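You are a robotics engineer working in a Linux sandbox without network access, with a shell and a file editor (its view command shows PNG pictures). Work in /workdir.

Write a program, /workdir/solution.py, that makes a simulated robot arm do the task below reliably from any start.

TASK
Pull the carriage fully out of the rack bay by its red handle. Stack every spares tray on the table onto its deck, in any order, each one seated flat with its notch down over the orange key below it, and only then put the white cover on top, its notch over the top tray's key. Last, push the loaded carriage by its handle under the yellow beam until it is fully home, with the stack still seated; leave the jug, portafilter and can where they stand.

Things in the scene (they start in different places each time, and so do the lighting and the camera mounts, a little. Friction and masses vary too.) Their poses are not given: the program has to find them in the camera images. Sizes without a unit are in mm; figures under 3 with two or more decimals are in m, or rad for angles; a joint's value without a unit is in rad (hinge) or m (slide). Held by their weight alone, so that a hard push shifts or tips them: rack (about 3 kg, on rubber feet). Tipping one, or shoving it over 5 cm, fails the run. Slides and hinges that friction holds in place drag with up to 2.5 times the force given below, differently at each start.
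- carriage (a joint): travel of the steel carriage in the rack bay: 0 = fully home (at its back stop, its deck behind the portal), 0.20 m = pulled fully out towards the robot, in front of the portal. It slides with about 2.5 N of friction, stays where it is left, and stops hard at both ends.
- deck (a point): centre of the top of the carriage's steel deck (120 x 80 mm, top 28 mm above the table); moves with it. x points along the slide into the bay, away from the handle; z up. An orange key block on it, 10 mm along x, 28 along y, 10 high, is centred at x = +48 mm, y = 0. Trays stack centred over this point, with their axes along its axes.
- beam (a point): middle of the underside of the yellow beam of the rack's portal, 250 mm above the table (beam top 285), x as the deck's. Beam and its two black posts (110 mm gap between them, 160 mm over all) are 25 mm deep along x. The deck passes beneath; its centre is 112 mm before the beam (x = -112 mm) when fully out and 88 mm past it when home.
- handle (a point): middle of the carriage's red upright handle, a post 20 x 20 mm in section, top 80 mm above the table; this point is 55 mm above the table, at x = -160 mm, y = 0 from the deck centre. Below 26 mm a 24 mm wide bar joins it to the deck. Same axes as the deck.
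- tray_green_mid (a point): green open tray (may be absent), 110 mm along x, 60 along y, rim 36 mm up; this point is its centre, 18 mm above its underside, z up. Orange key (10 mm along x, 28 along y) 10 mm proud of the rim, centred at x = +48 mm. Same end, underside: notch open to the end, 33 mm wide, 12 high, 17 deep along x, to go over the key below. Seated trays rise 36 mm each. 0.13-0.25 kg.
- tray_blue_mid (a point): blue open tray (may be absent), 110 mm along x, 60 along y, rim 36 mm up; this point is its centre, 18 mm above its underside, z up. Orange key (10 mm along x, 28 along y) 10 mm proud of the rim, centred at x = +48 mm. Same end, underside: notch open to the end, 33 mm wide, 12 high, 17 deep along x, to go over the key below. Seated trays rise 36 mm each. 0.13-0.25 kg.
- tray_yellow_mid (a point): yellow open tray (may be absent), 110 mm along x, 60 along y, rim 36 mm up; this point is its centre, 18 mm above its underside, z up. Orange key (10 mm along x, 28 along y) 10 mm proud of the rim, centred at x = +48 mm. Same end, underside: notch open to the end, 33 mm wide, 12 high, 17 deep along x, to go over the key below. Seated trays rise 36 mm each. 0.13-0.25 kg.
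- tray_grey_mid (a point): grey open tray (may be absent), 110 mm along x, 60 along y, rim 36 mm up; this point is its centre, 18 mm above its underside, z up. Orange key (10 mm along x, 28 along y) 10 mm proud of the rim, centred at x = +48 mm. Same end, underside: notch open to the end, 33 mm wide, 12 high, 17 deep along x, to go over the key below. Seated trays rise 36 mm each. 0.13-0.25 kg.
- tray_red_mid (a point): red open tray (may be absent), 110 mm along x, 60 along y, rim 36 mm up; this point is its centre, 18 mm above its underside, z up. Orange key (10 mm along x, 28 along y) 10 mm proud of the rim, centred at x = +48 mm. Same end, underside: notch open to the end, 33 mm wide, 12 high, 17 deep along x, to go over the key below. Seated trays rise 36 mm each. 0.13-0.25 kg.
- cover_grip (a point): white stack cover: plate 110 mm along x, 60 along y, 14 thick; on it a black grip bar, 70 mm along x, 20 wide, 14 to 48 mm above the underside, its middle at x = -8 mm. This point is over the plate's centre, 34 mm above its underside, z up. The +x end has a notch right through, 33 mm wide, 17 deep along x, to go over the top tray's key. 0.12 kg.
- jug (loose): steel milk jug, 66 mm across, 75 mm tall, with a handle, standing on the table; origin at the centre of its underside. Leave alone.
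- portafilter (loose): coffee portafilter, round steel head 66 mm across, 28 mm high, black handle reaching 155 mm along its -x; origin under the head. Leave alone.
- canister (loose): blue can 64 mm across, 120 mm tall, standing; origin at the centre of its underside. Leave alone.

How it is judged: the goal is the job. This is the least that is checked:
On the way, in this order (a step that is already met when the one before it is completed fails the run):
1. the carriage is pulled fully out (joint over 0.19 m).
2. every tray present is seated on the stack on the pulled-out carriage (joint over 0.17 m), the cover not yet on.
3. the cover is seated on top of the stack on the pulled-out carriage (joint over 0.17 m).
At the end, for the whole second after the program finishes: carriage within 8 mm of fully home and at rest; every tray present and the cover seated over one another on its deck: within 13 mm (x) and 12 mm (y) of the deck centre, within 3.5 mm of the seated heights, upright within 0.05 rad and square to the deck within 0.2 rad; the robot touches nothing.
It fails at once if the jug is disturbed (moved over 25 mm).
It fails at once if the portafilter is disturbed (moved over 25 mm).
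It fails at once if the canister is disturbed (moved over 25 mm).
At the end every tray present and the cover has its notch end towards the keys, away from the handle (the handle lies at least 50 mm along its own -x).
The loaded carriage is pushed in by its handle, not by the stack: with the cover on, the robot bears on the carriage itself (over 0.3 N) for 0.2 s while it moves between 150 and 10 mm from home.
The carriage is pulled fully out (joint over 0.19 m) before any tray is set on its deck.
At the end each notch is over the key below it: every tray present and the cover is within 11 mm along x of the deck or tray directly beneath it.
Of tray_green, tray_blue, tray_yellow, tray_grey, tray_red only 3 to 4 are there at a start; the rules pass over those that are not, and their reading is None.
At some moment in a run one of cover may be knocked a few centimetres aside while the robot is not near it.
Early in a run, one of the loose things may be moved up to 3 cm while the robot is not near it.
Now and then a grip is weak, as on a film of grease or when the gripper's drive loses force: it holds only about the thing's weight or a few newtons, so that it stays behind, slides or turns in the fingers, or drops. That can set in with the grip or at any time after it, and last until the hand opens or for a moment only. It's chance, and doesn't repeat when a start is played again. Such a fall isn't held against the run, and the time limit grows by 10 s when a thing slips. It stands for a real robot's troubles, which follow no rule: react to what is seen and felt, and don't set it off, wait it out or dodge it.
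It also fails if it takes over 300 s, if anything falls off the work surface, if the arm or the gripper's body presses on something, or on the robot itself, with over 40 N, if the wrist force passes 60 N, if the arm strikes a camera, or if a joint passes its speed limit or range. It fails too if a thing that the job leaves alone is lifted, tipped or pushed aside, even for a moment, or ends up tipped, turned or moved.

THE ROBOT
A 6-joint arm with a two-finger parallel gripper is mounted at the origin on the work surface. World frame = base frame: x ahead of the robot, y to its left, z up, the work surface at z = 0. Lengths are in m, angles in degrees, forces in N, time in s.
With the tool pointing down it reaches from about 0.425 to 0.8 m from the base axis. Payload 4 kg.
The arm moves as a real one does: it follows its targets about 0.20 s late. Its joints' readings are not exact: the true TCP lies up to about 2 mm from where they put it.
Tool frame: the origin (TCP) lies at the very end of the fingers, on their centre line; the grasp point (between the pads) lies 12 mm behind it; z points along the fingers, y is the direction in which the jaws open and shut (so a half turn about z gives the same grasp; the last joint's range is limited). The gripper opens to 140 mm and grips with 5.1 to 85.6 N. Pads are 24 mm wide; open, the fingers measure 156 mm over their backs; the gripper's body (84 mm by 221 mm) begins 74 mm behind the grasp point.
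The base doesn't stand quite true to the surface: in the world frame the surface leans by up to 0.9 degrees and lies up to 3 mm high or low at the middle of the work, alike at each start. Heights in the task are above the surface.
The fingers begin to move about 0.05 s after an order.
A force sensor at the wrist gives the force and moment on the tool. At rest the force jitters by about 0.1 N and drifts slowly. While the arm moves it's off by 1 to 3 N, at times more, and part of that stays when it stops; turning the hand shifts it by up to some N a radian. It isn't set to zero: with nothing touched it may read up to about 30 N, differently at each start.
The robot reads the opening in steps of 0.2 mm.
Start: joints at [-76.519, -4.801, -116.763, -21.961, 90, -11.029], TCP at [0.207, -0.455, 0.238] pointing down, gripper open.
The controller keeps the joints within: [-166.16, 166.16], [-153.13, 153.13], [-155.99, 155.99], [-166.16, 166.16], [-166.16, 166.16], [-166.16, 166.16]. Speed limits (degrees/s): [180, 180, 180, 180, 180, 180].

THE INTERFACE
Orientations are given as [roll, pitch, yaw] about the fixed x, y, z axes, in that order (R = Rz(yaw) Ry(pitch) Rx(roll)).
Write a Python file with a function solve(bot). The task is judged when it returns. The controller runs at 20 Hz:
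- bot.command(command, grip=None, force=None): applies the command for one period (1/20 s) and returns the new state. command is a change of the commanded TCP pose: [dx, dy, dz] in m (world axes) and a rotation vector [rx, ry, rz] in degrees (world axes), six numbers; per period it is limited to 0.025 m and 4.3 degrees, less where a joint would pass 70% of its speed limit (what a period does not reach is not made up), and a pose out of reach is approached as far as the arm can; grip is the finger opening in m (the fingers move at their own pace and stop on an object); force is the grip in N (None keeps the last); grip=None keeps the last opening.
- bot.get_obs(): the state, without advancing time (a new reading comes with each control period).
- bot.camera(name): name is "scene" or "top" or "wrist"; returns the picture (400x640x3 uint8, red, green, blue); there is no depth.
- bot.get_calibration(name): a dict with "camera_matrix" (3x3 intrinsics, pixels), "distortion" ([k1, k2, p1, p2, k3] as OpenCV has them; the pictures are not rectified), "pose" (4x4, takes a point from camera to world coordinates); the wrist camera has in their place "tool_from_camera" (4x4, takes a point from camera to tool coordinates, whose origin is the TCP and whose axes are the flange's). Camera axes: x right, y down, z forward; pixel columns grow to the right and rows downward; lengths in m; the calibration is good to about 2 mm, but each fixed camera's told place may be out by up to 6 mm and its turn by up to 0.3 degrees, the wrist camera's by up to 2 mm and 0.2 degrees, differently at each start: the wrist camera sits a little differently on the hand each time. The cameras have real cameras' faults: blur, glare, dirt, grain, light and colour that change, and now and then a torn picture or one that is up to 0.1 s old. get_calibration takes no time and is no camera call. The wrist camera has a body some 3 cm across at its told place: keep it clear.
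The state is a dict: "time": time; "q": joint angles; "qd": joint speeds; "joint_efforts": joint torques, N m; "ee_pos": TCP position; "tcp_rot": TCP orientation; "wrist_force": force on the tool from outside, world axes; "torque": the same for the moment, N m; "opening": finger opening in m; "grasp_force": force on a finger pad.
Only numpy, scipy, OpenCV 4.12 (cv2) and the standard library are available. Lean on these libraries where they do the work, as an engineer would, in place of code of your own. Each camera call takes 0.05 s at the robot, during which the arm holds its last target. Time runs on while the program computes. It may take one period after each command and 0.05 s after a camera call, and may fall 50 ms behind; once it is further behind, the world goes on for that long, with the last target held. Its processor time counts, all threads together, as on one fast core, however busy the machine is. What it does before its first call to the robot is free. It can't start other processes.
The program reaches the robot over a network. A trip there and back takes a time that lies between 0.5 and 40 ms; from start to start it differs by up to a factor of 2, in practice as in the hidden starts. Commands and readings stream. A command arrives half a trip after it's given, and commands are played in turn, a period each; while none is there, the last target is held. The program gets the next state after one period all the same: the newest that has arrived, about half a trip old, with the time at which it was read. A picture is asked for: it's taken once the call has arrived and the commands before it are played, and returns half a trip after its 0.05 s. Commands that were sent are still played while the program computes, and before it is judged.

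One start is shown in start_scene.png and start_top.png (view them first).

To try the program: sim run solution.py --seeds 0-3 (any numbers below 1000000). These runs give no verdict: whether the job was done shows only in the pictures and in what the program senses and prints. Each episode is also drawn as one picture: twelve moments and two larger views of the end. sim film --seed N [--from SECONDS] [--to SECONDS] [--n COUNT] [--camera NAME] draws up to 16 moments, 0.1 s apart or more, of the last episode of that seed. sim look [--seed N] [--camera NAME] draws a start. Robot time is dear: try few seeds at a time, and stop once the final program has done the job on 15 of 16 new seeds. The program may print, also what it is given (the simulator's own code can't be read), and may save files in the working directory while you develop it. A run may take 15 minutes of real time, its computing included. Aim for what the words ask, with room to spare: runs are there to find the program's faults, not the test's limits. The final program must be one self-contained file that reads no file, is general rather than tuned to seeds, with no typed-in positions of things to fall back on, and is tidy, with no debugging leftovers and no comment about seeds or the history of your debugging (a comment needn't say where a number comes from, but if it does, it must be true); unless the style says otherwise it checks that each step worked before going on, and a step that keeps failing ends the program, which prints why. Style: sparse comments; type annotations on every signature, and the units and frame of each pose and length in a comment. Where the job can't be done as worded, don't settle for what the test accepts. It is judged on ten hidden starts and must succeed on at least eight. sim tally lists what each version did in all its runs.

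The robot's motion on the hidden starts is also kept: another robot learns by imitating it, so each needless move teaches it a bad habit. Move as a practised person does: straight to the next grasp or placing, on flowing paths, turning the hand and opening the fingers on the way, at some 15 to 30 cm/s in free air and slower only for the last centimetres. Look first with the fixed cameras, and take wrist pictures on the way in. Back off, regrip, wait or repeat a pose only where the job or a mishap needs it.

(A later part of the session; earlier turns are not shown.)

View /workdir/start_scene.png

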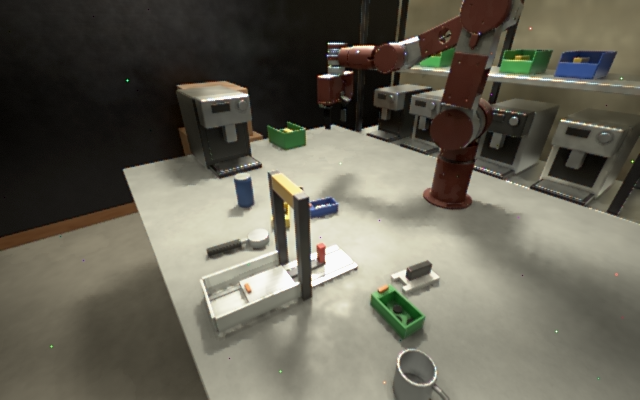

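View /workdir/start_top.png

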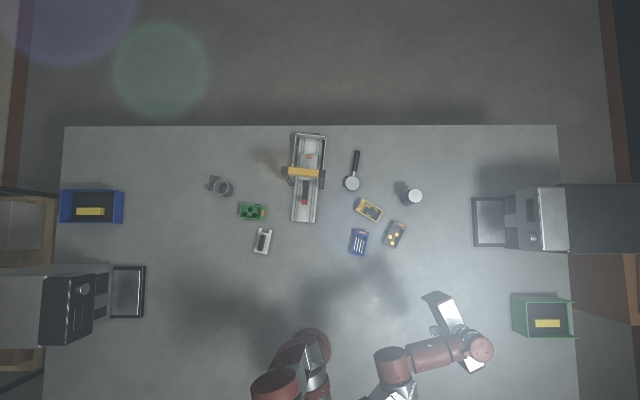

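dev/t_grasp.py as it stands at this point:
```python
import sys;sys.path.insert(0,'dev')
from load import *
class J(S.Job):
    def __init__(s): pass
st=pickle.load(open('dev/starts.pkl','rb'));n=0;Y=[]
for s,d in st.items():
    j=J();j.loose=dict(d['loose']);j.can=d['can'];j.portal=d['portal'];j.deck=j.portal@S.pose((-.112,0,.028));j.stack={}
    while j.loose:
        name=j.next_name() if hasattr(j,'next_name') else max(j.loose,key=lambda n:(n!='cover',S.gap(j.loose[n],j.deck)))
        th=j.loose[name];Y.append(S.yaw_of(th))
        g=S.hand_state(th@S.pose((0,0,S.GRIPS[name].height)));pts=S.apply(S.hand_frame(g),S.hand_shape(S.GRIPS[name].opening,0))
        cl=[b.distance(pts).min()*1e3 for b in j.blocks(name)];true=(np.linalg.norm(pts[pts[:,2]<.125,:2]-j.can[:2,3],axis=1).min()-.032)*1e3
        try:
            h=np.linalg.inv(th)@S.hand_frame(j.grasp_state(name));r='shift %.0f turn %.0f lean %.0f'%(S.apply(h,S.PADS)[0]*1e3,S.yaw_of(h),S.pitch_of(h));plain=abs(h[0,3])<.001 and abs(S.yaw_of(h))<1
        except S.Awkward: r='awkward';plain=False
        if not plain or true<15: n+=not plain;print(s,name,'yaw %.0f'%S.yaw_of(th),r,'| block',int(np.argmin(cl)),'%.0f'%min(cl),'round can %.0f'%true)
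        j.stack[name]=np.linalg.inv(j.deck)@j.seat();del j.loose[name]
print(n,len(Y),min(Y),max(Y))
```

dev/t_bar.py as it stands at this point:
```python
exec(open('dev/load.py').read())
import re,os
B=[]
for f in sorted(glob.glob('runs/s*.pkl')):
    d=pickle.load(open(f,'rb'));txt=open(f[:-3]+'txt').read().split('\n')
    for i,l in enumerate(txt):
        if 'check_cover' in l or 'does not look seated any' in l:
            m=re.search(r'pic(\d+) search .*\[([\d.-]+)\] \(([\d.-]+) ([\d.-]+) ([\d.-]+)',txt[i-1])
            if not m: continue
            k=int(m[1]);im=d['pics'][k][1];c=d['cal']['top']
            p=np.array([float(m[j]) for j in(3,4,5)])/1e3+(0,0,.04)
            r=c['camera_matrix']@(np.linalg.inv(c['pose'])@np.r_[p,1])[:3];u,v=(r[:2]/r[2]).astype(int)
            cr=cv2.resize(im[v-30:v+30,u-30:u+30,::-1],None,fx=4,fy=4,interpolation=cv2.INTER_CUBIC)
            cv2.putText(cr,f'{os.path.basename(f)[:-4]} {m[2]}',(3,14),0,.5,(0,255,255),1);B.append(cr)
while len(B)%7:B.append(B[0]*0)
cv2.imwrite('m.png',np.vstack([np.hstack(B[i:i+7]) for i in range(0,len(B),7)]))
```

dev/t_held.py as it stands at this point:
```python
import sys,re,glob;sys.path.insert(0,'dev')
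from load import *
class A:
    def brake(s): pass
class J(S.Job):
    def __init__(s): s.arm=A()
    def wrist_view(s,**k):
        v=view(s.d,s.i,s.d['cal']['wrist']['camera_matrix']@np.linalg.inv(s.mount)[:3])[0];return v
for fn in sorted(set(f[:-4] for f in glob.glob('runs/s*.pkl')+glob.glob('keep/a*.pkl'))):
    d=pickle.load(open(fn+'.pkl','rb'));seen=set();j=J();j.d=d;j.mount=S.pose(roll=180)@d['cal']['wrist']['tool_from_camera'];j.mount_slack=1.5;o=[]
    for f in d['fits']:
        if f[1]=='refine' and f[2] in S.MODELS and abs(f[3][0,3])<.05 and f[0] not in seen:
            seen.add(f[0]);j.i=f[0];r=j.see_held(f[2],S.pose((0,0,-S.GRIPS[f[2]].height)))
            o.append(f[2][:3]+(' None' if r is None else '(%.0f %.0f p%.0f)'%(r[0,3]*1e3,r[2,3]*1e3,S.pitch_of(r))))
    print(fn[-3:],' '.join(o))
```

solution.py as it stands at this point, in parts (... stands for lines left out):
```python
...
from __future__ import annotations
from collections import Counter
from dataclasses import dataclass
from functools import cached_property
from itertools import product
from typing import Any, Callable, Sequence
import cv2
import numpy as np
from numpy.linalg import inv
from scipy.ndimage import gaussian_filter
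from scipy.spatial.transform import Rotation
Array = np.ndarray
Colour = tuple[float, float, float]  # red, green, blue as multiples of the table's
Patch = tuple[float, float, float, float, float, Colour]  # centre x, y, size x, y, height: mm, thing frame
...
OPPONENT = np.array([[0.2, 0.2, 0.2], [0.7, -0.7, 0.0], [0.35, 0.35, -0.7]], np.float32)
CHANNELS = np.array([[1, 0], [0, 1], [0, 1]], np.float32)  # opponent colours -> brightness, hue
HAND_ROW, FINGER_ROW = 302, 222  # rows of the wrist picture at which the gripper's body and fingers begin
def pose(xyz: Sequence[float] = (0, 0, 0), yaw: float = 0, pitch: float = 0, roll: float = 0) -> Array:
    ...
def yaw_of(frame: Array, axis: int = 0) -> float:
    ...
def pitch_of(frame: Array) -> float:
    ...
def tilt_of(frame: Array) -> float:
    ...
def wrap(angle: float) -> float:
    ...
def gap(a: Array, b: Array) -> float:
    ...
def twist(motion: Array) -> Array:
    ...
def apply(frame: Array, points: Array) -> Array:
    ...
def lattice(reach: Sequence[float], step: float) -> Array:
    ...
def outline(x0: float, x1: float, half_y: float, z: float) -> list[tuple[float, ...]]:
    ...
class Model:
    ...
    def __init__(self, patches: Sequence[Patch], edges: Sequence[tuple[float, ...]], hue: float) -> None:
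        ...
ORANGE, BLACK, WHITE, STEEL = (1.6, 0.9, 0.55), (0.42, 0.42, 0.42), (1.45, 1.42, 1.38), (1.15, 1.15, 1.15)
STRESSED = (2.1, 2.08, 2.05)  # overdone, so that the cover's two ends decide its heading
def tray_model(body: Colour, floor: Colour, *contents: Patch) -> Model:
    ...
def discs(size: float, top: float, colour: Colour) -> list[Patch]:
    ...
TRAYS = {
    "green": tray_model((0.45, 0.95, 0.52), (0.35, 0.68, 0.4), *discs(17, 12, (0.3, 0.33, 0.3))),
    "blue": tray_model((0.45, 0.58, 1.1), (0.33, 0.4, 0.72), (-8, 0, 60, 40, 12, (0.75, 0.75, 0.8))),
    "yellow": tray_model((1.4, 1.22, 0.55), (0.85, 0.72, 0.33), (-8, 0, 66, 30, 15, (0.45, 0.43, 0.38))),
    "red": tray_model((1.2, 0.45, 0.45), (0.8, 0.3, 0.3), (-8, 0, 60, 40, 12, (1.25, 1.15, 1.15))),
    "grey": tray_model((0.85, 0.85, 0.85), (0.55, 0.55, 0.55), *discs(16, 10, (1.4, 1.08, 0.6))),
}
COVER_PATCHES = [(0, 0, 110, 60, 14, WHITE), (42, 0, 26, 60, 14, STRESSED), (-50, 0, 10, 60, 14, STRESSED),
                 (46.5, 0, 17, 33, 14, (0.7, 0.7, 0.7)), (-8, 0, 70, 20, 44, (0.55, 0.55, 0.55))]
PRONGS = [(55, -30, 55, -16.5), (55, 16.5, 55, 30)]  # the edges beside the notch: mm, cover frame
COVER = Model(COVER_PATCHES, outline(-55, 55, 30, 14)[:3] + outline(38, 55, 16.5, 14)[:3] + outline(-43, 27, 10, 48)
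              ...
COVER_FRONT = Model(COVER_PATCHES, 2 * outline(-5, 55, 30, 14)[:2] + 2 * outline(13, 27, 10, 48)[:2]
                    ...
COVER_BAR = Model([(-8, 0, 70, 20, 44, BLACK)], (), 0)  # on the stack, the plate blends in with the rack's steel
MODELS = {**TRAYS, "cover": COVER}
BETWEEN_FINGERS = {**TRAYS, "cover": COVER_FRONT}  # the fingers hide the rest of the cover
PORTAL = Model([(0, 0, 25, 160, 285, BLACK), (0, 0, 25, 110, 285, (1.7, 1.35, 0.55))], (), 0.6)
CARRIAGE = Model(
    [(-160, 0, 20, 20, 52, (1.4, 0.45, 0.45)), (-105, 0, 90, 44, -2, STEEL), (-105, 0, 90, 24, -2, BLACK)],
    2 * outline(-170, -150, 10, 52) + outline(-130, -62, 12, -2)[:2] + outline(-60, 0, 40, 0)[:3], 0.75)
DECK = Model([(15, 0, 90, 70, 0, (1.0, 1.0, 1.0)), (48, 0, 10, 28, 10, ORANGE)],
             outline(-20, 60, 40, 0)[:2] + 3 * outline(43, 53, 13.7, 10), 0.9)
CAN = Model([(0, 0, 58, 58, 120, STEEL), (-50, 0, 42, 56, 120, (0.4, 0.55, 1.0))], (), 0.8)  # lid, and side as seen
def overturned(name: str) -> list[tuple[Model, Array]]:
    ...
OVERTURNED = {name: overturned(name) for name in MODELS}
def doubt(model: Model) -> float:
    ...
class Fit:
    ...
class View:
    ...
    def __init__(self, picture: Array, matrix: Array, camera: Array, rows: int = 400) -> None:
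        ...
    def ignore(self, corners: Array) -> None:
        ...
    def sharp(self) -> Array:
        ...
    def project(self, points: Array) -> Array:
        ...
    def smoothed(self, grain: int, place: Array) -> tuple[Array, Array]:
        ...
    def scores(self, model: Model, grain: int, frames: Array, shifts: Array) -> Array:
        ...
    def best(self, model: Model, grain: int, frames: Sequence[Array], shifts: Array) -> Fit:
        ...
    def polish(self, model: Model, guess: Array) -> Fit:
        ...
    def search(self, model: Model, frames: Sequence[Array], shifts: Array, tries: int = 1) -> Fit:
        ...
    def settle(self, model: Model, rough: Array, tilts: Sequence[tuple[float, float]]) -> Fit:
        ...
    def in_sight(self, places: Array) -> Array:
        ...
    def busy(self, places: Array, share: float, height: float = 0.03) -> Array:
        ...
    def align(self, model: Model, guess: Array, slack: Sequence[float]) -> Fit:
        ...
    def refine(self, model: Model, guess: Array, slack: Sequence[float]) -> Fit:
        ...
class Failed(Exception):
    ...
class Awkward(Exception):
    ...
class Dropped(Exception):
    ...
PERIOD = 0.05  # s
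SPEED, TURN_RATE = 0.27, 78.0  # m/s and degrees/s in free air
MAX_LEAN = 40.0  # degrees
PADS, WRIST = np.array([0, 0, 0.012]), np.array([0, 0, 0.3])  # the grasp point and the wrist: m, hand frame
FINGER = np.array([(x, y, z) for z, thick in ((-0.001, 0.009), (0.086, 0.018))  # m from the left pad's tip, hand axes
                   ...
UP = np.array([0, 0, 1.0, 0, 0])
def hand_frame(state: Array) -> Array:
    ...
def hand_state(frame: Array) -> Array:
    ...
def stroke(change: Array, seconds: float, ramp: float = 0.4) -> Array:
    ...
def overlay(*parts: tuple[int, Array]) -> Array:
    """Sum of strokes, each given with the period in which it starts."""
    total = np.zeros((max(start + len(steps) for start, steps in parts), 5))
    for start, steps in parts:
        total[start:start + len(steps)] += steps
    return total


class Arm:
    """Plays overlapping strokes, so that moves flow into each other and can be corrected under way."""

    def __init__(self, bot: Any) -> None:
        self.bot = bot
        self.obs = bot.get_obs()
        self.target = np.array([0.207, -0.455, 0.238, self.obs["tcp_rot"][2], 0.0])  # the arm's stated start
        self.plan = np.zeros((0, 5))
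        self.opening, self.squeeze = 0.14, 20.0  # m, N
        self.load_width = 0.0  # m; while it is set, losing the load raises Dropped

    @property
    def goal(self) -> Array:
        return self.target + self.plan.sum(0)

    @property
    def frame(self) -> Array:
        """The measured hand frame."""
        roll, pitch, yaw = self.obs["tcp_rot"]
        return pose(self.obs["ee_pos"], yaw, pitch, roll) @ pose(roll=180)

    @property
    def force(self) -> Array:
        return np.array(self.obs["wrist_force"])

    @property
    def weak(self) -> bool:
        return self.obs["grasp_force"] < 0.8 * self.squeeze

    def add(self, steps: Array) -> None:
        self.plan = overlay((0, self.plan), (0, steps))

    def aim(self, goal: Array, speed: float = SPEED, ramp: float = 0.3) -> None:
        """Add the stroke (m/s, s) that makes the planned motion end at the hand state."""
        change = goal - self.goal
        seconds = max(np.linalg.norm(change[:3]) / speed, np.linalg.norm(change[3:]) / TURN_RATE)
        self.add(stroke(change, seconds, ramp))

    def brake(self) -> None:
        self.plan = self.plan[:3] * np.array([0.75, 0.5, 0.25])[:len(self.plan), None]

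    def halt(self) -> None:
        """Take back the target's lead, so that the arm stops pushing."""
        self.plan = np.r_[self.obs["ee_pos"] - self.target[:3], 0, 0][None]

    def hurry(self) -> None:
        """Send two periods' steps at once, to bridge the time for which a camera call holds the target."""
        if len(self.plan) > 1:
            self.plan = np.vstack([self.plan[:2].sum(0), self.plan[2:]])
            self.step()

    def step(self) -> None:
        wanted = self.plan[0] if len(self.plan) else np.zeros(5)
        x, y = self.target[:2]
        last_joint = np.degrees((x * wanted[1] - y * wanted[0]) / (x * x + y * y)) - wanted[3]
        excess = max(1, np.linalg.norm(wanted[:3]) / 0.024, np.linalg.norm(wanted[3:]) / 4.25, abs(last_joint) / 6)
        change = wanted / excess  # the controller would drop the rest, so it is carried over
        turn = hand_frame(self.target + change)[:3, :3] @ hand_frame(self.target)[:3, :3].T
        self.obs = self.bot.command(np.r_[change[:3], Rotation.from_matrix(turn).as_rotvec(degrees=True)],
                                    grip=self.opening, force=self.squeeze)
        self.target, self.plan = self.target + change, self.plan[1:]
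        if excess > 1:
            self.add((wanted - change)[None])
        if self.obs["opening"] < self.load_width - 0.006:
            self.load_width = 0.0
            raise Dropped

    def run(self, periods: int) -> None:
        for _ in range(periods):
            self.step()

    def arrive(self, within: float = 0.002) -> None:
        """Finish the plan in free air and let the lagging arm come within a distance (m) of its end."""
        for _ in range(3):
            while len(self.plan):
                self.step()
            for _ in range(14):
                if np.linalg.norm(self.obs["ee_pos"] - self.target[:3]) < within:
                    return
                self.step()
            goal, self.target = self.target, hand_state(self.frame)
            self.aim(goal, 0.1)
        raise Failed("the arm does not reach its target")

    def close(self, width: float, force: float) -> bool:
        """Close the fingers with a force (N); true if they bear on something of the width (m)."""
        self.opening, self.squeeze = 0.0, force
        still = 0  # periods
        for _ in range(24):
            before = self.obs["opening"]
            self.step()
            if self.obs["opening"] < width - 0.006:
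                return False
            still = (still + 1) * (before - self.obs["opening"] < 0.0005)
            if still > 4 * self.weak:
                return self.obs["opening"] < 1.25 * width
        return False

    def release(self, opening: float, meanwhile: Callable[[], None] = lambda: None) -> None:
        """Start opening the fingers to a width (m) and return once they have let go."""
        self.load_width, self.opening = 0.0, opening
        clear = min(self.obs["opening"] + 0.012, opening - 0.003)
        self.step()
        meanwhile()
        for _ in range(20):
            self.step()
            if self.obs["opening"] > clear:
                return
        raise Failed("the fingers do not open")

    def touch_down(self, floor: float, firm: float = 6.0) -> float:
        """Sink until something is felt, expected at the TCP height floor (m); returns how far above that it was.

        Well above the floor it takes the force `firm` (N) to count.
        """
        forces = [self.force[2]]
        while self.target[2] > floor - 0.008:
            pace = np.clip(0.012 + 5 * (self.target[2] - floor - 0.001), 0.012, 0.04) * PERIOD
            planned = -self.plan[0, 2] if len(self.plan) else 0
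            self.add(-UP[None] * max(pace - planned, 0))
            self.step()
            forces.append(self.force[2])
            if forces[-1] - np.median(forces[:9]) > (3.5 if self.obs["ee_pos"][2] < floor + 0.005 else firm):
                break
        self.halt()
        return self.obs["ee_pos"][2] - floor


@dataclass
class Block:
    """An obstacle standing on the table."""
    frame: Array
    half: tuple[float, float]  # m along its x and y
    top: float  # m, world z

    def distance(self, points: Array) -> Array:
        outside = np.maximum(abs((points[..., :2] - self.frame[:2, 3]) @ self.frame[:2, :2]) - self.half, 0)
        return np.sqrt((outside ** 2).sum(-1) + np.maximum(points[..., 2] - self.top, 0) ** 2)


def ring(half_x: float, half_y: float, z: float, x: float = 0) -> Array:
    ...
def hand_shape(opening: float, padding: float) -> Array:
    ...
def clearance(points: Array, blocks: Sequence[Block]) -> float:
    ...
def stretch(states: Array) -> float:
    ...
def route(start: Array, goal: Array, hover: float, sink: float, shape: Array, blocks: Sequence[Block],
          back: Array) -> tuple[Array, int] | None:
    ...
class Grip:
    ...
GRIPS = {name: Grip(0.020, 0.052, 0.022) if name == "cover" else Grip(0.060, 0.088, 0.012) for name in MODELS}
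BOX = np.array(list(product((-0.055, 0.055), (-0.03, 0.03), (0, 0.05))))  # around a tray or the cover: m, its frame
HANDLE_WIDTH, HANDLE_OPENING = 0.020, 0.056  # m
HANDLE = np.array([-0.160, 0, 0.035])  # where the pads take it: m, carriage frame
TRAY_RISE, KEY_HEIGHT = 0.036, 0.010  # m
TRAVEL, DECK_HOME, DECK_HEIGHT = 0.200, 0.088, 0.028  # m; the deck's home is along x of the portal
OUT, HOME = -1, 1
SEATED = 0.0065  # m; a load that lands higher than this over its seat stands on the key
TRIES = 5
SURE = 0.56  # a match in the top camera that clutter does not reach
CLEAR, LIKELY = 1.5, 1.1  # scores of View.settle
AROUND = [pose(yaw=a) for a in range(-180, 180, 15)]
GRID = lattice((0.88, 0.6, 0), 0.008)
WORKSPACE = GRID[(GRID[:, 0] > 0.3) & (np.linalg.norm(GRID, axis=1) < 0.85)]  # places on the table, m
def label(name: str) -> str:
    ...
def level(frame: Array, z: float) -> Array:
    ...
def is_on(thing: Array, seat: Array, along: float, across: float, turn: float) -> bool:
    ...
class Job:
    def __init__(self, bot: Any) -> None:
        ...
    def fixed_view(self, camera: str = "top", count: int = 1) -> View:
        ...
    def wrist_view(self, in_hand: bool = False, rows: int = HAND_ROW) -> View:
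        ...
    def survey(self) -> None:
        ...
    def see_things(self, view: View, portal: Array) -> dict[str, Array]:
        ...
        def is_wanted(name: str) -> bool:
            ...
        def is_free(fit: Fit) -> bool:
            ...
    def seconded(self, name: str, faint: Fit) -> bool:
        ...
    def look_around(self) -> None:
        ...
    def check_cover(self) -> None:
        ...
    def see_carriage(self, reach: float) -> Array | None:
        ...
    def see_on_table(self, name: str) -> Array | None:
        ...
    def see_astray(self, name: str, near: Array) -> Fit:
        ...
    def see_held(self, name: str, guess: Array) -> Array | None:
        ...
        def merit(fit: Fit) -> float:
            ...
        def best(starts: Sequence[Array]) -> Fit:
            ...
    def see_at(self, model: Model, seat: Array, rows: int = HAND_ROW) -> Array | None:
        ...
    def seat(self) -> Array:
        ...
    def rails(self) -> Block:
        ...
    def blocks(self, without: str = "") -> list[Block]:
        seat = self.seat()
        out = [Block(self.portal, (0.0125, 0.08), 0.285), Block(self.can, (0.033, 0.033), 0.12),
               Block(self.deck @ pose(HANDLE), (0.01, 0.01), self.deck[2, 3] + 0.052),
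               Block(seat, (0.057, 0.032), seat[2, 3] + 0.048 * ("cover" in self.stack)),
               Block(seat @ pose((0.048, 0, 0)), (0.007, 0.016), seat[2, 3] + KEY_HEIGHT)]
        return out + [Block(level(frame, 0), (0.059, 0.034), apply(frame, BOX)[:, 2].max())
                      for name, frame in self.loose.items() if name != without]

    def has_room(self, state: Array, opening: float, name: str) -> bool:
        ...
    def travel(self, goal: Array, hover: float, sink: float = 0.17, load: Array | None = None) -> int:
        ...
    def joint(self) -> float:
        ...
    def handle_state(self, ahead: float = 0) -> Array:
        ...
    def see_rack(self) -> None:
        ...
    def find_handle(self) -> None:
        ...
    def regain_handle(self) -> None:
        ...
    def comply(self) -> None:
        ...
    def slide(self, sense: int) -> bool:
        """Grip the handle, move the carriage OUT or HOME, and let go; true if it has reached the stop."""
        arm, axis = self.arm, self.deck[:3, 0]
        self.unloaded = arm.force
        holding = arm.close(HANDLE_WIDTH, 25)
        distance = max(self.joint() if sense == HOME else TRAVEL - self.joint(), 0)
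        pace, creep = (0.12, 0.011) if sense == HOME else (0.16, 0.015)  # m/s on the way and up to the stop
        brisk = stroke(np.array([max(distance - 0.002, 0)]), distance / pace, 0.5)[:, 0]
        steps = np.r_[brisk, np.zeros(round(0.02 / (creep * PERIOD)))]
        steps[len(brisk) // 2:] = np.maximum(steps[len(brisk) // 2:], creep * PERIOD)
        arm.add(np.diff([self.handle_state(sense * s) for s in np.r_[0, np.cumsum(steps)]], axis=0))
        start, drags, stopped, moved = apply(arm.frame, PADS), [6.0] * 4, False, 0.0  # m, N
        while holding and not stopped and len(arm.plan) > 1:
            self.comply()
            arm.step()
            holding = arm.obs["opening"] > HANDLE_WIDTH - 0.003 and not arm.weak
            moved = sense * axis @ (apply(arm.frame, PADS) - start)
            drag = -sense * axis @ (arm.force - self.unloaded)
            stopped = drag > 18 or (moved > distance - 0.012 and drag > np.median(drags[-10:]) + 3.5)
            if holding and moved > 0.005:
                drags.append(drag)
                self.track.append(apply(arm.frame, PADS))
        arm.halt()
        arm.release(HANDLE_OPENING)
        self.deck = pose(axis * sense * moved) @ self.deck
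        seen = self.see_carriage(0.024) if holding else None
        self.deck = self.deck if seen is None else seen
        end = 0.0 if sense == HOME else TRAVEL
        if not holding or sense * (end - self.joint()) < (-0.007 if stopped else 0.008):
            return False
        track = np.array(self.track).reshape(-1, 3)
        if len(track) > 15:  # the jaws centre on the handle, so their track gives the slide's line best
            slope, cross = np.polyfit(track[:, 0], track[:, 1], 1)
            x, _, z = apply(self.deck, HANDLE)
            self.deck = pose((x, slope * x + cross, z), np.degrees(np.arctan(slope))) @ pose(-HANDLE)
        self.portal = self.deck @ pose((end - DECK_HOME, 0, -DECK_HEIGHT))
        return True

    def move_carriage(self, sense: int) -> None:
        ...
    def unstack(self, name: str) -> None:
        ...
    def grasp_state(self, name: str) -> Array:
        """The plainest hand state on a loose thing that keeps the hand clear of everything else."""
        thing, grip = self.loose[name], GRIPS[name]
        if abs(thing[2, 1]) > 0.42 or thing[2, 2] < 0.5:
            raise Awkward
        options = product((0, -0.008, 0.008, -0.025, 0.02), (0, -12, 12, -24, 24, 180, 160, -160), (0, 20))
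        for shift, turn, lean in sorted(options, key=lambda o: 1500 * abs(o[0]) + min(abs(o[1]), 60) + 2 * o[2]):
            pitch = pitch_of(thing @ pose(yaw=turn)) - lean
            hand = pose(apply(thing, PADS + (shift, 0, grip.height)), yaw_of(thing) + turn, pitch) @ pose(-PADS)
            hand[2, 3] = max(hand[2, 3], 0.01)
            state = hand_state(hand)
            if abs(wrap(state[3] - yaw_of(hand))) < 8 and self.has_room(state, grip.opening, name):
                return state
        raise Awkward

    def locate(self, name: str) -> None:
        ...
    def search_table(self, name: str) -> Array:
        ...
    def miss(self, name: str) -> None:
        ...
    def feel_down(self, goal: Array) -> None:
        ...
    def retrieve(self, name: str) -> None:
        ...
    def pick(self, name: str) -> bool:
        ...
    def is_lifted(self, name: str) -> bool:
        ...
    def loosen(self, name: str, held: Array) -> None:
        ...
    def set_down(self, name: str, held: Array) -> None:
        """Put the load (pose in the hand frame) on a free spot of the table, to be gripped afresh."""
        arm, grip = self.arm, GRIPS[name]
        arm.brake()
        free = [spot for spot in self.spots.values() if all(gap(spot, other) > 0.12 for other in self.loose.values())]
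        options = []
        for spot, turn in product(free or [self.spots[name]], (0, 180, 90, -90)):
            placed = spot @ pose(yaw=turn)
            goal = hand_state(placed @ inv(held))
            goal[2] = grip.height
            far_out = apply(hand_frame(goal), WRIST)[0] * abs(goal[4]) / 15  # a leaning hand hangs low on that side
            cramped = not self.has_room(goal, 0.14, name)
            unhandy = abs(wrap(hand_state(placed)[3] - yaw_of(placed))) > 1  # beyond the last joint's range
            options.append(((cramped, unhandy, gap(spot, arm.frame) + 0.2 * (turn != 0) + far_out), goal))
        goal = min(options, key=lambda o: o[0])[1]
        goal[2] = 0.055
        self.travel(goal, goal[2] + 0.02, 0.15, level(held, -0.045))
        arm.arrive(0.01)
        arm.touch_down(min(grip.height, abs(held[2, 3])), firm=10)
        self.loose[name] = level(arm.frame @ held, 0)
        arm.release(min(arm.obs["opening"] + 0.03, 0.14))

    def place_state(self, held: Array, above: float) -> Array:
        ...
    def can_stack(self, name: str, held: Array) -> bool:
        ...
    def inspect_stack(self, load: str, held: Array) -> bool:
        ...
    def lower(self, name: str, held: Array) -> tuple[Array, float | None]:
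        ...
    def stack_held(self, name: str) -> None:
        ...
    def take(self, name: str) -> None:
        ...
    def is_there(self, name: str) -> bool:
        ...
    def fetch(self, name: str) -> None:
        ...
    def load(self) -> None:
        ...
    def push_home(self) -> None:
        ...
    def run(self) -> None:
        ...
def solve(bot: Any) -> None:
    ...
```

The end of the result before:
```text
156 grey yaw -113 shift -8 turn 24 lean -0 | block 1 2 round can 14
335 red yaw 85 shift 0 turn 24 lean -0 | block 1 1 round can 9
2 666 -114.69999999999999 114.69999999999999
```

```bash
cd /workdir && cp solution.py dev/v7.py && python3 - <<'E'
s=open('solution.py').read()
def sub(a,b):
    global s
    assert s.count(a)==1,a
    s=s.replace(a,b)
sub('''    top: float  # m, world z

    def distance(self, points: Array) -> Array:
        outside = np.maximum(abs((points[..., :2] - self.frame[:2, 3]) @ self.frame[:2, :2]) - self.half, 0)
        return np.sqrt((outside ** 2).sum(-1) + np.maximum(points[..., 2] - self.top, 0) ** 2)
''','''    top: float  # m, world z
    radius: float = 0  # m by which its outline is grown all round

    def distance(self, points: Array) -> Array:
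        outside = np.maximum(abs((points[..., :2] - self.frame[:2, 3]) @ self.frame[:2, :2]) - self.half, 0)
        beside = np.maximum(np.sqrt((outside ** 2).sum(-1)) - self.radius, 0)
        return np.sqrt(beside ** 2 + np.maximum(points[..., 2] - self.top, 0) ** 2)
''')
sub("Block(self.can, (0.033, 0.033), 0.12)","Block(self.can, (0, 0), 0.12, 0.036)")
sub("        arm.release(HANDLE_OPENING)\n","        arm.release(HANDLE_OPENING, self.look_around)\n")
sub('''        options = product((0, -0.008, 0.008, -0.025, 0.02), (0, -12, 12, -24, 24, 180, 160, -160), (0, 20))
        for shift, turn, lean in sorted(options, key=lambda o: 1500 * abs(o[0]) + min(abs(o[1]), 60) + 2 * o[2]):
''','''        options = product((0, -0.008, 0.008, -0.025, 0.02), (0, -12, 12, -24, 24, 180, 160, -160), (0, 20))
        for shift, turn, lean in sorted(options, key=lambda o: 1500 * abs(o[0]) + min(3 * abs(o[1]), 60) + 2 * o[2]):
''')
sub('''product(free or [self.spots[name]], (0, 180, 90, -90)):''','''product(free or [self.spots[name]], (0, 30, -30, 180, 90, -90)):''')
sub('''            unhandy = abs(wrap(hand_state(placed)[3] - yaw_of(placed))) > 1  # beyond the last joint's range
''','''            square = hand_state(level(placed, grip.height))
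            unhandy = abs(wrap(square[3] - yaw_of(placed))) > 1 or not self.has_room(square, grip.opening + 0.01, name)
''')
open('solution.py','w').write(s)
E
awk 'length>120' solution.py; sed -i 's/true<15/true<20/' dev/t_grasp.py; python3 dev/t_grasp.py; grep -h -A3 "refine \['cover'\]" runs/s*.txt | grep -B1 " see_at" | grep refine | cut -c1-110; grep -h "see_held \['cover'" runs/s*.txt
```

```text
31 cover yaw 45 shift -0 turn -0 lean -0 | block 1 15 round can 19
156 grey yaw -113 shift 0 turn 0 lean -0 | block 1 10 round can 14
158 grey yaw -94 shift 0 turn -0 lean -0 | block 1 14 round can 18
335 red yaw 85 shift 0 turn -0 lean -0 | block 1 5 round can 9
r223 yellow yaw 80 shift 0 turn 0 lean -0 | block 1 14 round can 18
0 666 -114.69999999999999 114.69999999999999
 39.03     pic25 refine ['cover'] [0.60] (601.2 27.8 173.9 | r0.2 p2.1 y8.70) 0.008s
 54.72     pic35 refine ['cover'] [0.69] (796.6 54.4 172.9 | r0.5 p1.0 y8.21) 0.008s
 38.70     pic32 refine ['cover'] [0.56] (589.4 1.4 170.7 | r-0.2 p0.3 y-8.24) 0.008s
 43.81     pic27 refine ['cover'] [0.69] (596.6 -2.2 139.5 | r-0.6 p1.1 y0.26) 0.008s
 79.67     pic35 refine ['cover'] [0.56] (597.4 13.7 137.7 | r0.3 p-0.3 y-7.86) 0.008s
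 38.64     pic25 refine ['cover'] [0.71] (599.2 -7.0 172.3 | r-0.2 p1.2 y3.36) 0.008s
 84.78     pic42 refine ['cover'] [0.56] (591.1 -18.5 173.3 | r-0.2 p0.4 y4.73) 0.008s
 39.21     pic23 refine ['cover'] [0.63] (600.8 -13.8 136.6 | r-0.6 p0.5 y4.28) 0.011s
 38.02     pic23 refine ['cover'] [0.54] (612.4 -3.4 139.2 | r-0.1 p2.0 y-3.16) 0.008s
 65.97     pic34 refine ['cover'] [0.63] (596.9 11.0 137.4 | r-0.7 p-1.7 y-6.46) 0.008s
 38.15     pic25 refine ['cover'] [0.66] (579.0 -15.2 173.6 | r0.6 p1.2 y1.50) 0.008s
 37.28     pic23 refine ['cover'] [0.63] (591.2 -1.9 138.3 | r-0.4 p1.5 y-0.81) 0.012s
 38.34     pic26 refine ['cover'] [0.66] (614.3 -25.0 173.4 | r-0.2 p2.1 y-1.18) 0.012s
 44.20     pic28 refine ['cover'] [0.60] (594.8 4.3 138.8 | r0.3 p-2.2 y-1.00) 0.012s
 33.29     pic22 refine ['cover'] [0.63] (599.7 5.8 140.5 | r1.1 p2.8 y-3.93) 0.012s
 32.35     pic21 refine ['cover'] [0.51] (596.3 32.0 140.1 | r0.6 p1.1 y2.44) 0.012s
 49.93     pic32 refine ['cover'] [0.71] (797.5 49.5 136.9 | r-0.2 p1.3 y4.44) 0.012s
 37.88 see_held ['cover'] -> (-1.0 0.0 -23.4 | r0.3 p1.5 y0.11)
 53.45 see_held ['cover'] -> (3.6 0.0 -24.5 | r0.2 p-3.2 y1.22)
 36.26 see_held ['cover'] -> (1.5 0.2 -26.9 | r0.1 p-1.4 y-0.14)
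 37.44 see_held ['cover'] -> (-0.5 -0.1 -23.7 | r0.2 p1.3 y-0.07)
 42.73 see_held ['cover'] -> (-0.0 0.0 -20.6 | r-0.7 p1.6 y-0.47)
 78.35 see_held ['cover'] -> (-1.8 0.2 -23.1 | r0.4 p0.5 y-0.19)
 37.27 see_held ['cover'] -> (0.5 0.0 -23.6 | r0.0 p-0.0 y0.21)
 83.27 see_held ['cover'] -> (-0.1 -0.3 -25.8 | r0.3 p-1.4 y0.73)
 37.98 see_held ['cover'] -> (-0.3 0.0 -24.3 | r0.1 p0.4 y0.02)
 36.83 see_held ['cover'] -> (-1.2 0.0 -21.3 | r0.0 p3.4 y0.26)
 64.74 see_held ['cover'] -> (2.7 0.0 -22.4 | r-0.3 p0.5 y0.11)
 36.83 see_held ['cover'] -> (-2.5 0.0 -22.4 | r0.4 p0.5 y0.44)
 36.17 see_held ['cover'] -> (-1.7 0.0 -23.7 | r-0.2 p0.1 y0.01)
 36.98 see_held ['cover'] -> (0.5 0.0 -23.2 | r-0.2 p1.0 y-0.67)
 43.08 see_held ['cover'] -> (0.7 0.0 -22.5 | r-0.3 p0.2 y0.01)
 31.98 see_held ['cover'] -> (-1.5 0.0 -23.2 | r0.1 p0.0 y0.33)
 31.48 see_held ['cover'] -> (-1.4 0.1 -23.3 | r0.2 p-0.5 y-0.18)
 33.16 see_held ['cover'] -> (-3.6 0.0 -23.1 | r-0.3 p1.9 y-0.40)
 38.27 see_held ['cover'] -> (-0.0 -0.3 -19.9 | r0.2 p-0.3 y0.08)
 39.89 see_held ['cover'] -> (-2.3 0.2 -21.1 | r0.3 p1.6 y0.15)
 31.06 see_held ['cover'] -> (-1.0 0.0 -22.7 | r-0.2 p0.9 y-0.24)
 47.40 see_held ['cover'] -> (-2.4 0.0 -20.1 | r-0.3 p1.7 y-0.33)
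 48.58 see_held ['cover'] -> (-0.3 0.0 -19.7 | r-0.3 p-0.4 y-0.29)
 30.45 see_held ['cover'] -> (0.6 0.2 -22.6 | r0.1 p-0.1 y-0.32)
 31.98 see_held ['cover'] -> (-0.4 -0.0 -21.8 | r0.7 p0.8 y0.42)
```

```bash
cd /workdir && for s in 221 223; do sim run solution.py --seeds $s | grep -v "drawn\|printed" | sed 's/peaks (.*limit)//'; done; sim film --seed 223 --from 9.5 --to 13 --n 8 --camera scene
```

```text
seed 221: ran (41.78 s, 1.25 s of it while the program computed)
  : {'wrist_N': 18.07, 'joint_speed': 0.49}
    the grip on the grey tray is not sound
    done: grey, red, blue, cover stacked and the carriage home
1 run
seed 223: ran (42.08 s, 1.07 s of it while the program computed)
  : {'wrist_N': 28.63, 'joint_speed': 0.51}
    the cover landed 10 mm too high
    done: yellow, blue, grey, cover stacked and the carriage home
1 run
picture: /workdir/pics/part_6_223.png
```

View /workdir/pics/part_6_223.png

```bash
cd /workdir && sim film --seed 223 --from 32.5 --to 37 --n 16 --camera wrist
```

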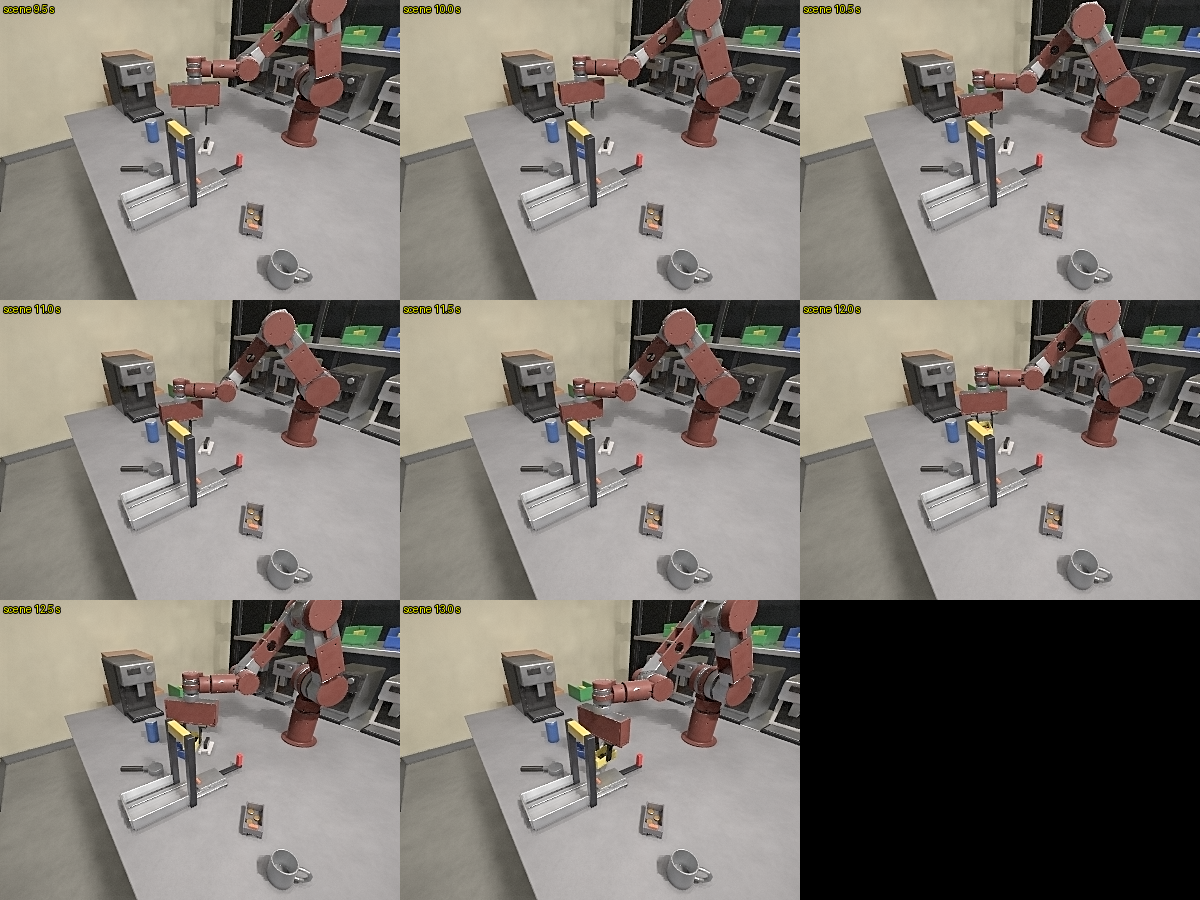

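```text
picture: /workdir/pics/part_7_223.png
```

View /workdir/pics/part_7_223.png

```bash
cd /workdir && grep -n "pic2[0-4]" runs/s223.txt | cut -c1-120; cat > dev/t_cv4.py <<'E'
exec(open('dev/load.py').read())
d=pickle.load(open('runs/s223.pkl','rb'));c=d['cal']['wrist'];K=np.array(c['camera_matrix']);B=[]
for i in(20,21,23):
    n,im,a,b,mount=d['pics'][i];im=cv2.undistort(im,K,np.array(c['distortion']))
    im=np.clip(im*(110/np.median(im[:300])),0,255).astype('u1')[...,::-1];im=cv2.resize(im,None,fx=2,fy=2,interpolation=cv2.INTER_CUBIC)
    if i==21:
        r=S.apply(K@np.linalg.inv(mount)[:3]@S.pose((-.0012,0,-.0213),0,3.4),S.COVER_FRONT.edges[:,::3]).reshape(-1,3)
        for u in r[:,:2]/r[:,2:]: cv2.circle(im,tuple((2*u+.5).round().astype(int)),1,(255,0,255),-1)
    B.append(im[:640,340:940])
cv2.imwrite('m.png',np.hstack(B))
E
python3 dev/t_cv4.py
```

View /workdir/m.png

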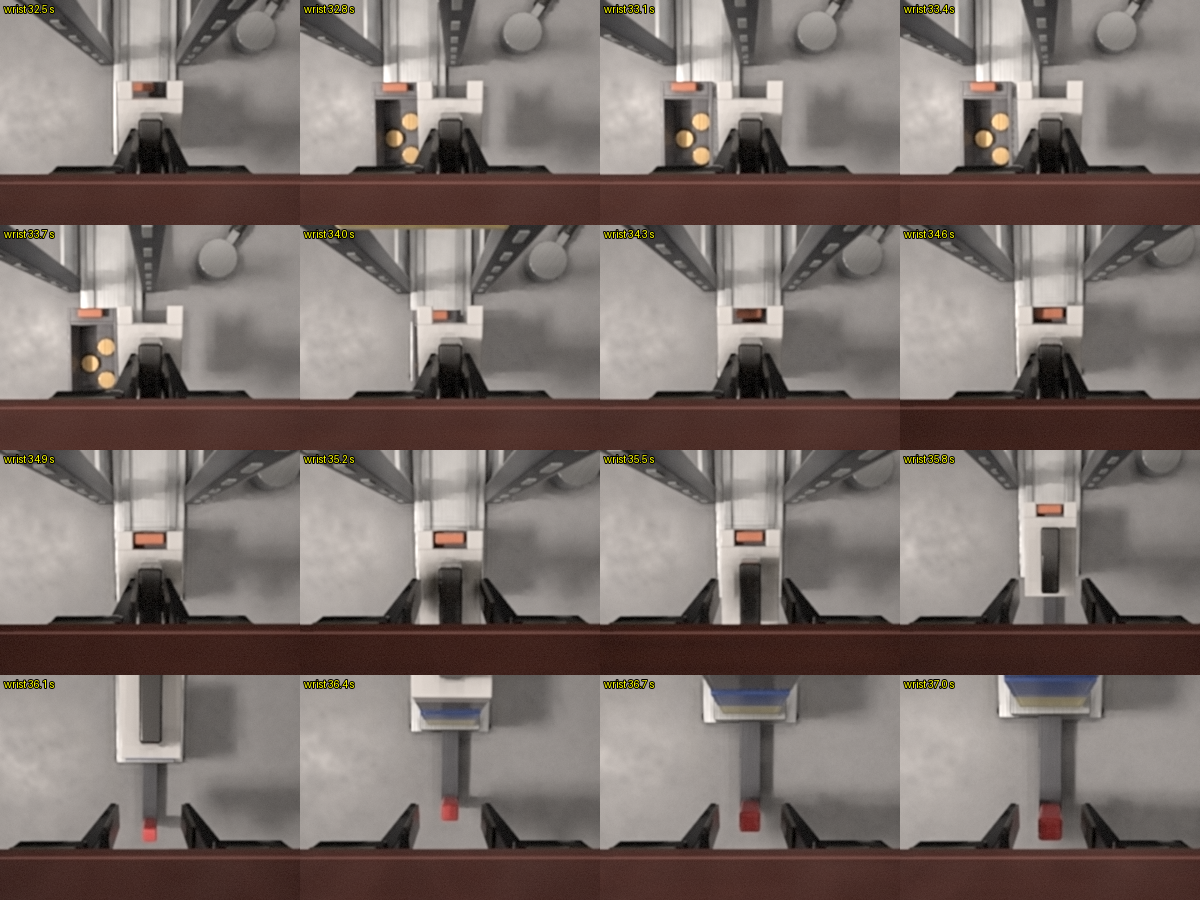

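```text
108: 34.03     pic20 search ['cover'] [0.73] (463.7 -217.2 0.0 | r0.0 p0.0 y42.30) 0.016s
109: 34.03     pic20 refine ['cover'] [0.87] (464.1 -216.0 -0.4 | r0.3 p0.3 y41.48) 0.012s
115: 37.88     pic22 search ['can'] [0.78] (647.7 -460.2 0.0 | r0.0 p0.0 y-69.70) 0.008s
117: 38.02     pic23 search ['cover'] [0.55] (612.6 -4.1 135.3 | r0.0 p0.0 y-1.78) 0.004s
118: 38.02     pic23 refine ['cover'] [0.54] (612.4 -3.3 139.2 | r-0.0 p2.0 y-3.28) 0.012s
119: 38.02     pic23 refine ['cover'] [0.54] (612.4 -3.4 139.2 | r-0.1 p2.0 y-3.16) 0.008s
126: 40.12     pic24 search ['cover'] [0.91] (612.6 -4.1 136.1 | r0.0 p0.0 y-1.78) 0.004s
```

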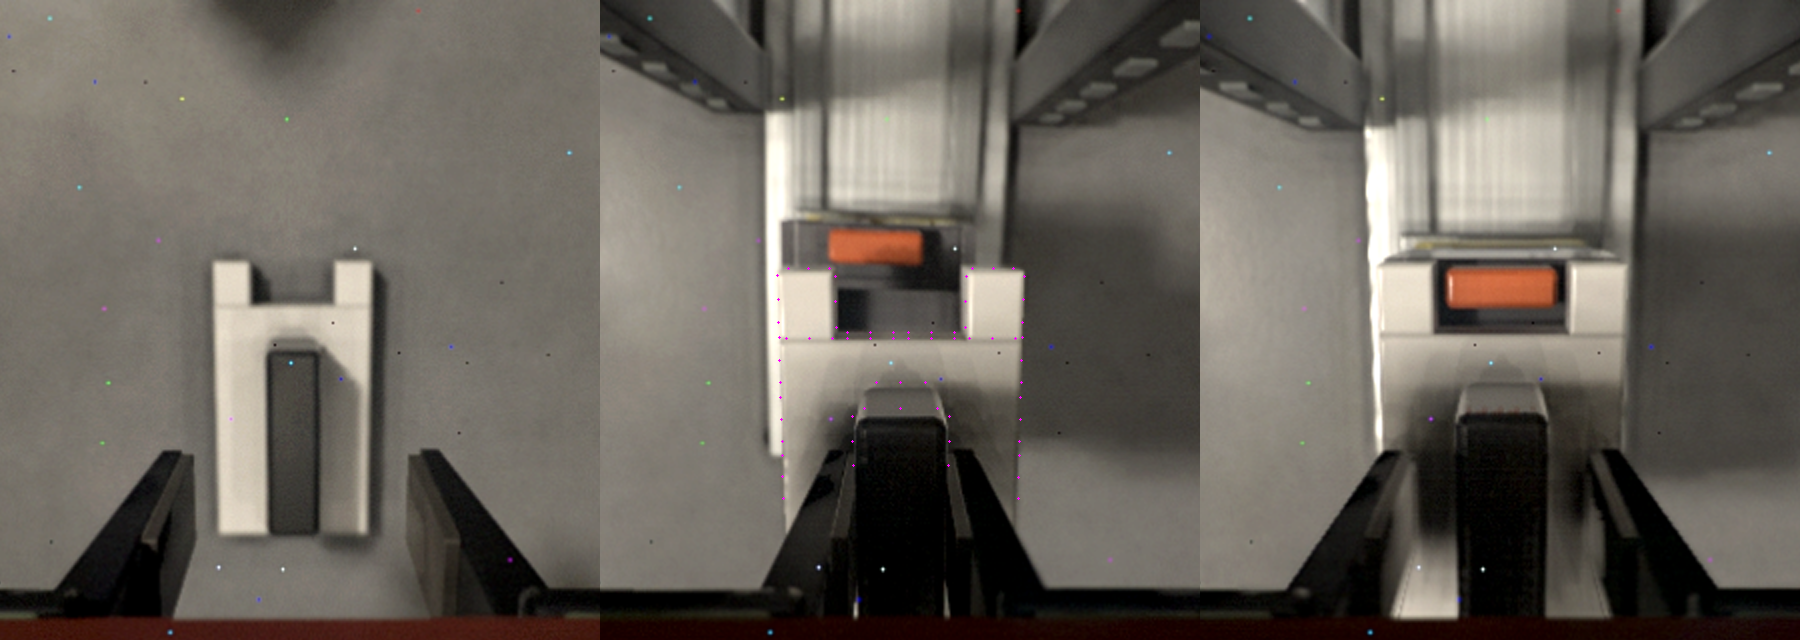

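```bash
cd /workdir && cat dev/t_held.py | head -40; cat > dev/t_cv5.py <<'E'
exec(open('dev/load.py').read())
import re
rng=np.random.default_rng(0)
class A:
    def brake(s): pass
class J(S.Job):
    def __init__(s): s.arm=A()
    def wrist_view(s,in_hand=False,rows=302):
        v=S.View(s.im,s.K,s.mount,rows)
        for side in(1,-1): v.ignore((S.FINGER+(0,.01,0))*(1,side,1))
        return v
for f in sorted(glob.glob('runs/s*.pkl')):
    d=pickle.load(open(f,'rb'));c=d['cal']['wrist'];K=np.array(c['camera_matrix'])
    for m in re.finditer(r"([\d.]+) see_held \['cover'\] -> (.*)",open(f[:-3]+'txt').read()):
        t=float(m[1]);p=[p for p in d['pics'] if p[0]=='wrist' and abs(p[2]['time']-t)<.12 and p[2]['opening']<.021]
        if not p: continue
        p=p[0];out=[]
        for k in range(8):
            j=J();j.K=K;j.mount=p[4].copy();j.mount_slack=.4
            im=np.clip(p[1]+rng.normal(0,1.5,p[1].shape),0,255).astype('u1')
            j.im=cv2.undistort(cv2.medianBlur(im,3),K,np.array(c['distortion']))
            h=j.see_held('cover',S.pose((rng.normal(-.001,.001),0,rng.normal(-.0235,.0005))))
            out.append('   none   ' if h is None else '%4.1f %5.1f %4.1f'%(h[0,3]*1e3,h[2,3]*1e3,S.pitch_of(h)))
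        print('%5s'%f[5:-4],' |'.join(out))
E
python3 dev/t_cv5.py
```

```text
import sys,re,glob;sys.path.insert(0,'dev')
from load import *
class A:
    def brake(s): pass
class J(S.Job):
    def __init__(s): s.arm=A()
    def wrist_view(s,**k):
        v=view(s.d,s.i,s.d['cal']['wrist']['camera_matrix']@np.linalg.inv(s.mount)[:3])[0];return v
for fn in sorted(set(f[:-4] for f in glob.glob('runs/s*.pkl')+glob.glob('keep/a*.pkl'))):
    d=pickle.load(open(fn+'.pkl','rb'));seen=set();j=J();j.d=d;j.mount=S.pose(roll=180)@d['cal']['wrist']['tool_from_camera'];j.mount_slack=1.5;o=[]
    for f in d['fits']:
        if f[1]=='refine' and f[2] in S.MODELS and abs(f[3][0,3])<.05 and f[0] not in seen:
            seen.add(f[0]);j.i=f[0];r=j.see_held(f[2],S.pose((0,0,-S.GRIPS[f[2]].height)))
            o.append(f[2][:3]+(' None' if r is None else '(%.0f %.0f p%.0f)'%(r[0,3]*1e3,r[2,3]*1e3,S.pitch_of(r))))
    print(fn[-3:],' '.join(o))
   s1 -1.1 -23.6  1.6 |-1.1 -23.5  1.6 |-1.1 -23.4  1.7 |-1.1 -23.7  1.6 |-1.1 -23.6  1.7 |-1.0 -23.3  1.5 |-1.1 -23.4  1.6 |-1.1 -23.5  1.6
   s1  3.7 -24.1 -3.2 | 3.7 -24.3 -3.2 | 3.7 -24.7 -3.2 |   none    | 3.7 -24.0 -3.2 | 3.6 -24.1 -3.1 | 1.5 -22.5  0.0 | 3.6 -23.7 -3.1
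  s11  0.2 -25.2 -0.1 | 0.3 -25.1 -0.1 | 0.2 -24.8 -0.1 | 0.2 -25.0 -0.1 | 0.2 -24.7 -0.1 | 0.2 -25.1 -0.1 | 0.2 -25.1 -0.1 | 0.3 -25.3 -0.1
  s11 -0.6 -24.0  1.2 |-0.6 -23.7  1.3 |-0.8 -24.0  1.5 |-0.5 -23.7  1.2 |-0.7 -24.1  1.3 |-0.8 -23.8  1.5 |-0.8 -24.2  1.5 |-0.3 -23.9  0.9
  s20  0.0 -21.7  1.7 |-0.0 -22.0  0.7 |-0.0 -22.3  0.6 |-0.0 -21.3  1.7 |-0.0 -21.3  1.7 |-0.1 -22.3  0.7 | 0.1 -20.8  1.1 |-0.0 -22.1  0.6
  s21 -2.4 -22.8  1.2 |-2.3 -22.4  1.2 |-2.4 -22.7  1.2 |-2.3 -22.8  1.2 |-2.4 -22.5  1.2 |-2.3 -22.8  1.2 |-2.3 -22.4  1.2 |-2.4 -22.5  1.2
 s211  0.5 -23.7 -0.0 | 0.5 -23.7  0.0 | 0.5 -23.3  0.0 | 0.6 -23.4  0.0 | 0.6 -23.5 -0.0 | 0.5 -23.8  0.0 | 0.5 -23.3 -0.0 | 0.6 -23.3  0.0
  s22 -1.9 -24.2  1.0 |-1.9 -24.5  1.0 |-1.9 -24.1  1.0 |-1.9 -24.4  1.0 |-1.9 -23.9  1.0 |-1.9 -24.2  1.0 |-1.9 -24.3  0.9 |-1.9 -24.3  0.9
 s221 -0.3 -24.2  0.4 |-0.3 -24.5  0.4 |-0.3 -24.4  0.4 |-0.3 -23.7  0.4 |-0.3 -24.3  0.4 |-0.3 -23.8  0.4 |-0.3 -24.2  0.4 |-0.3 -24.0  0.4
 s223 -1.2 -22.0  3.4 |-1.2 -21.2  3.4 |-1.2 -21.9  3.4 |-1.3 -21.5  3.4 |-2.4 -23.2  2.0 |-1.2 -20.2  3.4 |-1.2 -22.1  3.4 |-1.2 -21.5  3.4
  s23  2.7 -22.8  0.5 | 2.7 -22.2  0.5 | 2.7 -22.5  0.5 | 2.7 -22.0  0.5 | 2.7 -22.7  0.5 | 2.7 -22.4  0.5 |-9.0 -22.2 -0.2 | 2.7 -22.3  0.5
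   s3 -2.5 -22.2  0.4 |-2.5 -21.7  0.4 |-2.5 -21.7  0.4 |-2.5 -22.4  0.4 |-2.5 -22.1  0.4 |-2.5 -22.7  0.4 |-2.5 -22.5  0.4 |-2.5 -22.2  0.4
  s30 -1.6 -24.4 -0.0 |-1.6 -22.7  0.8 |   none    |-1.7 -23.6  0.3 |   none    |-1.8 -24.5  0.2 |-1.6 -24.1 -0.0 |-1.7 -24.3  0.1
  s31  0.5 -22.8  1.1 | 0.6 -22.9  1.0 | 0.6 -22.8  1.1 | 0.5 -23.0  1.0 | 0.6 -23.0  1.0 | 0.5 -22.9  1.0 | 0.5 -23.4  1.1 | 0.6 -22.8  1.1
  s32  0.8 -22.2  0.2 | 0.7 -22.7  0.2 | 0.8 -22.5  0.2 | 0.7 -22.4  0.2 | 0.7 -22.8  0.2 | 0.7 -22.5  0.2 | 0.7 -22.6  0.2 | 0.7 -22.6  0.2
  s33 -1.5 -23.3  0.0 |-1.5 -23.6  0.0 |-1.5 -23.5  0.0 |-1.5 -23.4 -0.0 |-1.4 -23.1 -0.0 |-1.5 -23.3  0.0 |-1.5 -23.8 -0.0 |-1.5 -23.6 -0.0
   s4 -2.5 -21.9  1.4 |-2.6 -22.2  1.4 |-2.6 -22.2  1.4 |-2.6 -21.9  1.4 |-2.6 -22.5  1.3 |-2.6 -22.4  1.4 |-2.6 -22.4  1.4 |-2.5 -23.3  1.4
   s4 -3.5 -23.9  1.5 |-3.6 -23.8  1.6 |-3.6 -23.8  1.7 |-3.6 -24.4  1.6 |-3.6 -23.8  1.6 |-3.6 -24.4  1.6 |-3.6 -24.1  1.6 |-3.6 -23.7  1.6
   s6 -0.8 -21.7  0.2 |-0.9 -21.8  0.3 |-0.9 -21.5  0.3 |-0.8 -21.6  0.3 |-0.9 -21.8  0.3 |-0.9 -21.6  0.3 |-0.9 -21.9  0.3 |-0.8 -21.8  0.3
   s6 -2.7 -22.6  1.9 |-2.7 -22.9  1.9 |-2.7 -22.5  1.9 |-2.7 -22.7  1.9 |-2.7 -22.8  1.9 |-2.7 -23.0  1.9 |-2.8 -23.1  1.9 |-2.7 -22.6  1.9
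   s8 -1.0 -22.4  0.9 |-1.0 -23.2  0.9 |-1.0 -22.5  0.9 |-1.0 -22.6  0.9 |-1.0 -22.4  0.9 |-1.0 -22.3  0.9 |-1.0 -22.5  0.9 |-1.0 -23.1  0.9
   s8 -2.2 -21.6  1.4 |-2.3 -21.1  1.6 |-2.3 -21.4  1.6 |-2.2 -22.2  1.5 |-2.4 -21.8  1.6 |-2.4 -21.6  1.6 |-2.2 -21.0  1.4 |-2.2 -21.1  1.5
   s8 -0.3 -21.1 -0.5 |-0.3 -21.1 -0.5 |-0.3 -21.5 -0.5 |-0.3 -22.1 -0.4 |-0.3 -21.2 -0.5 |-0.3 -20.5 -0.5 |-0.3 -21.8 -0.5 |-0.3 -22.3 -0.5
   s9 -0.7 -23.1  1.0 |-0.7 -23.2  1.0 |-0.7 -23.4  1.0 |-0.7 -23.6  1.0 |-0.7 -23.4  1.0 |-0.7 -23.3  1.0 |-0.7 -23.2  1.0 |-0.7 -23.2  0.9
   s9 -1.3 -22.2  1.7 |-1.3 -21.9  1.7 |-1.3 -22.0  1.7 |-1.3 -22.8  1.7 |-1.2 -21.8  1.7 |-1.3 -22.5  1.7 |-1.3 -21.7  1.7 |-1.3 -22.4  1.7
```

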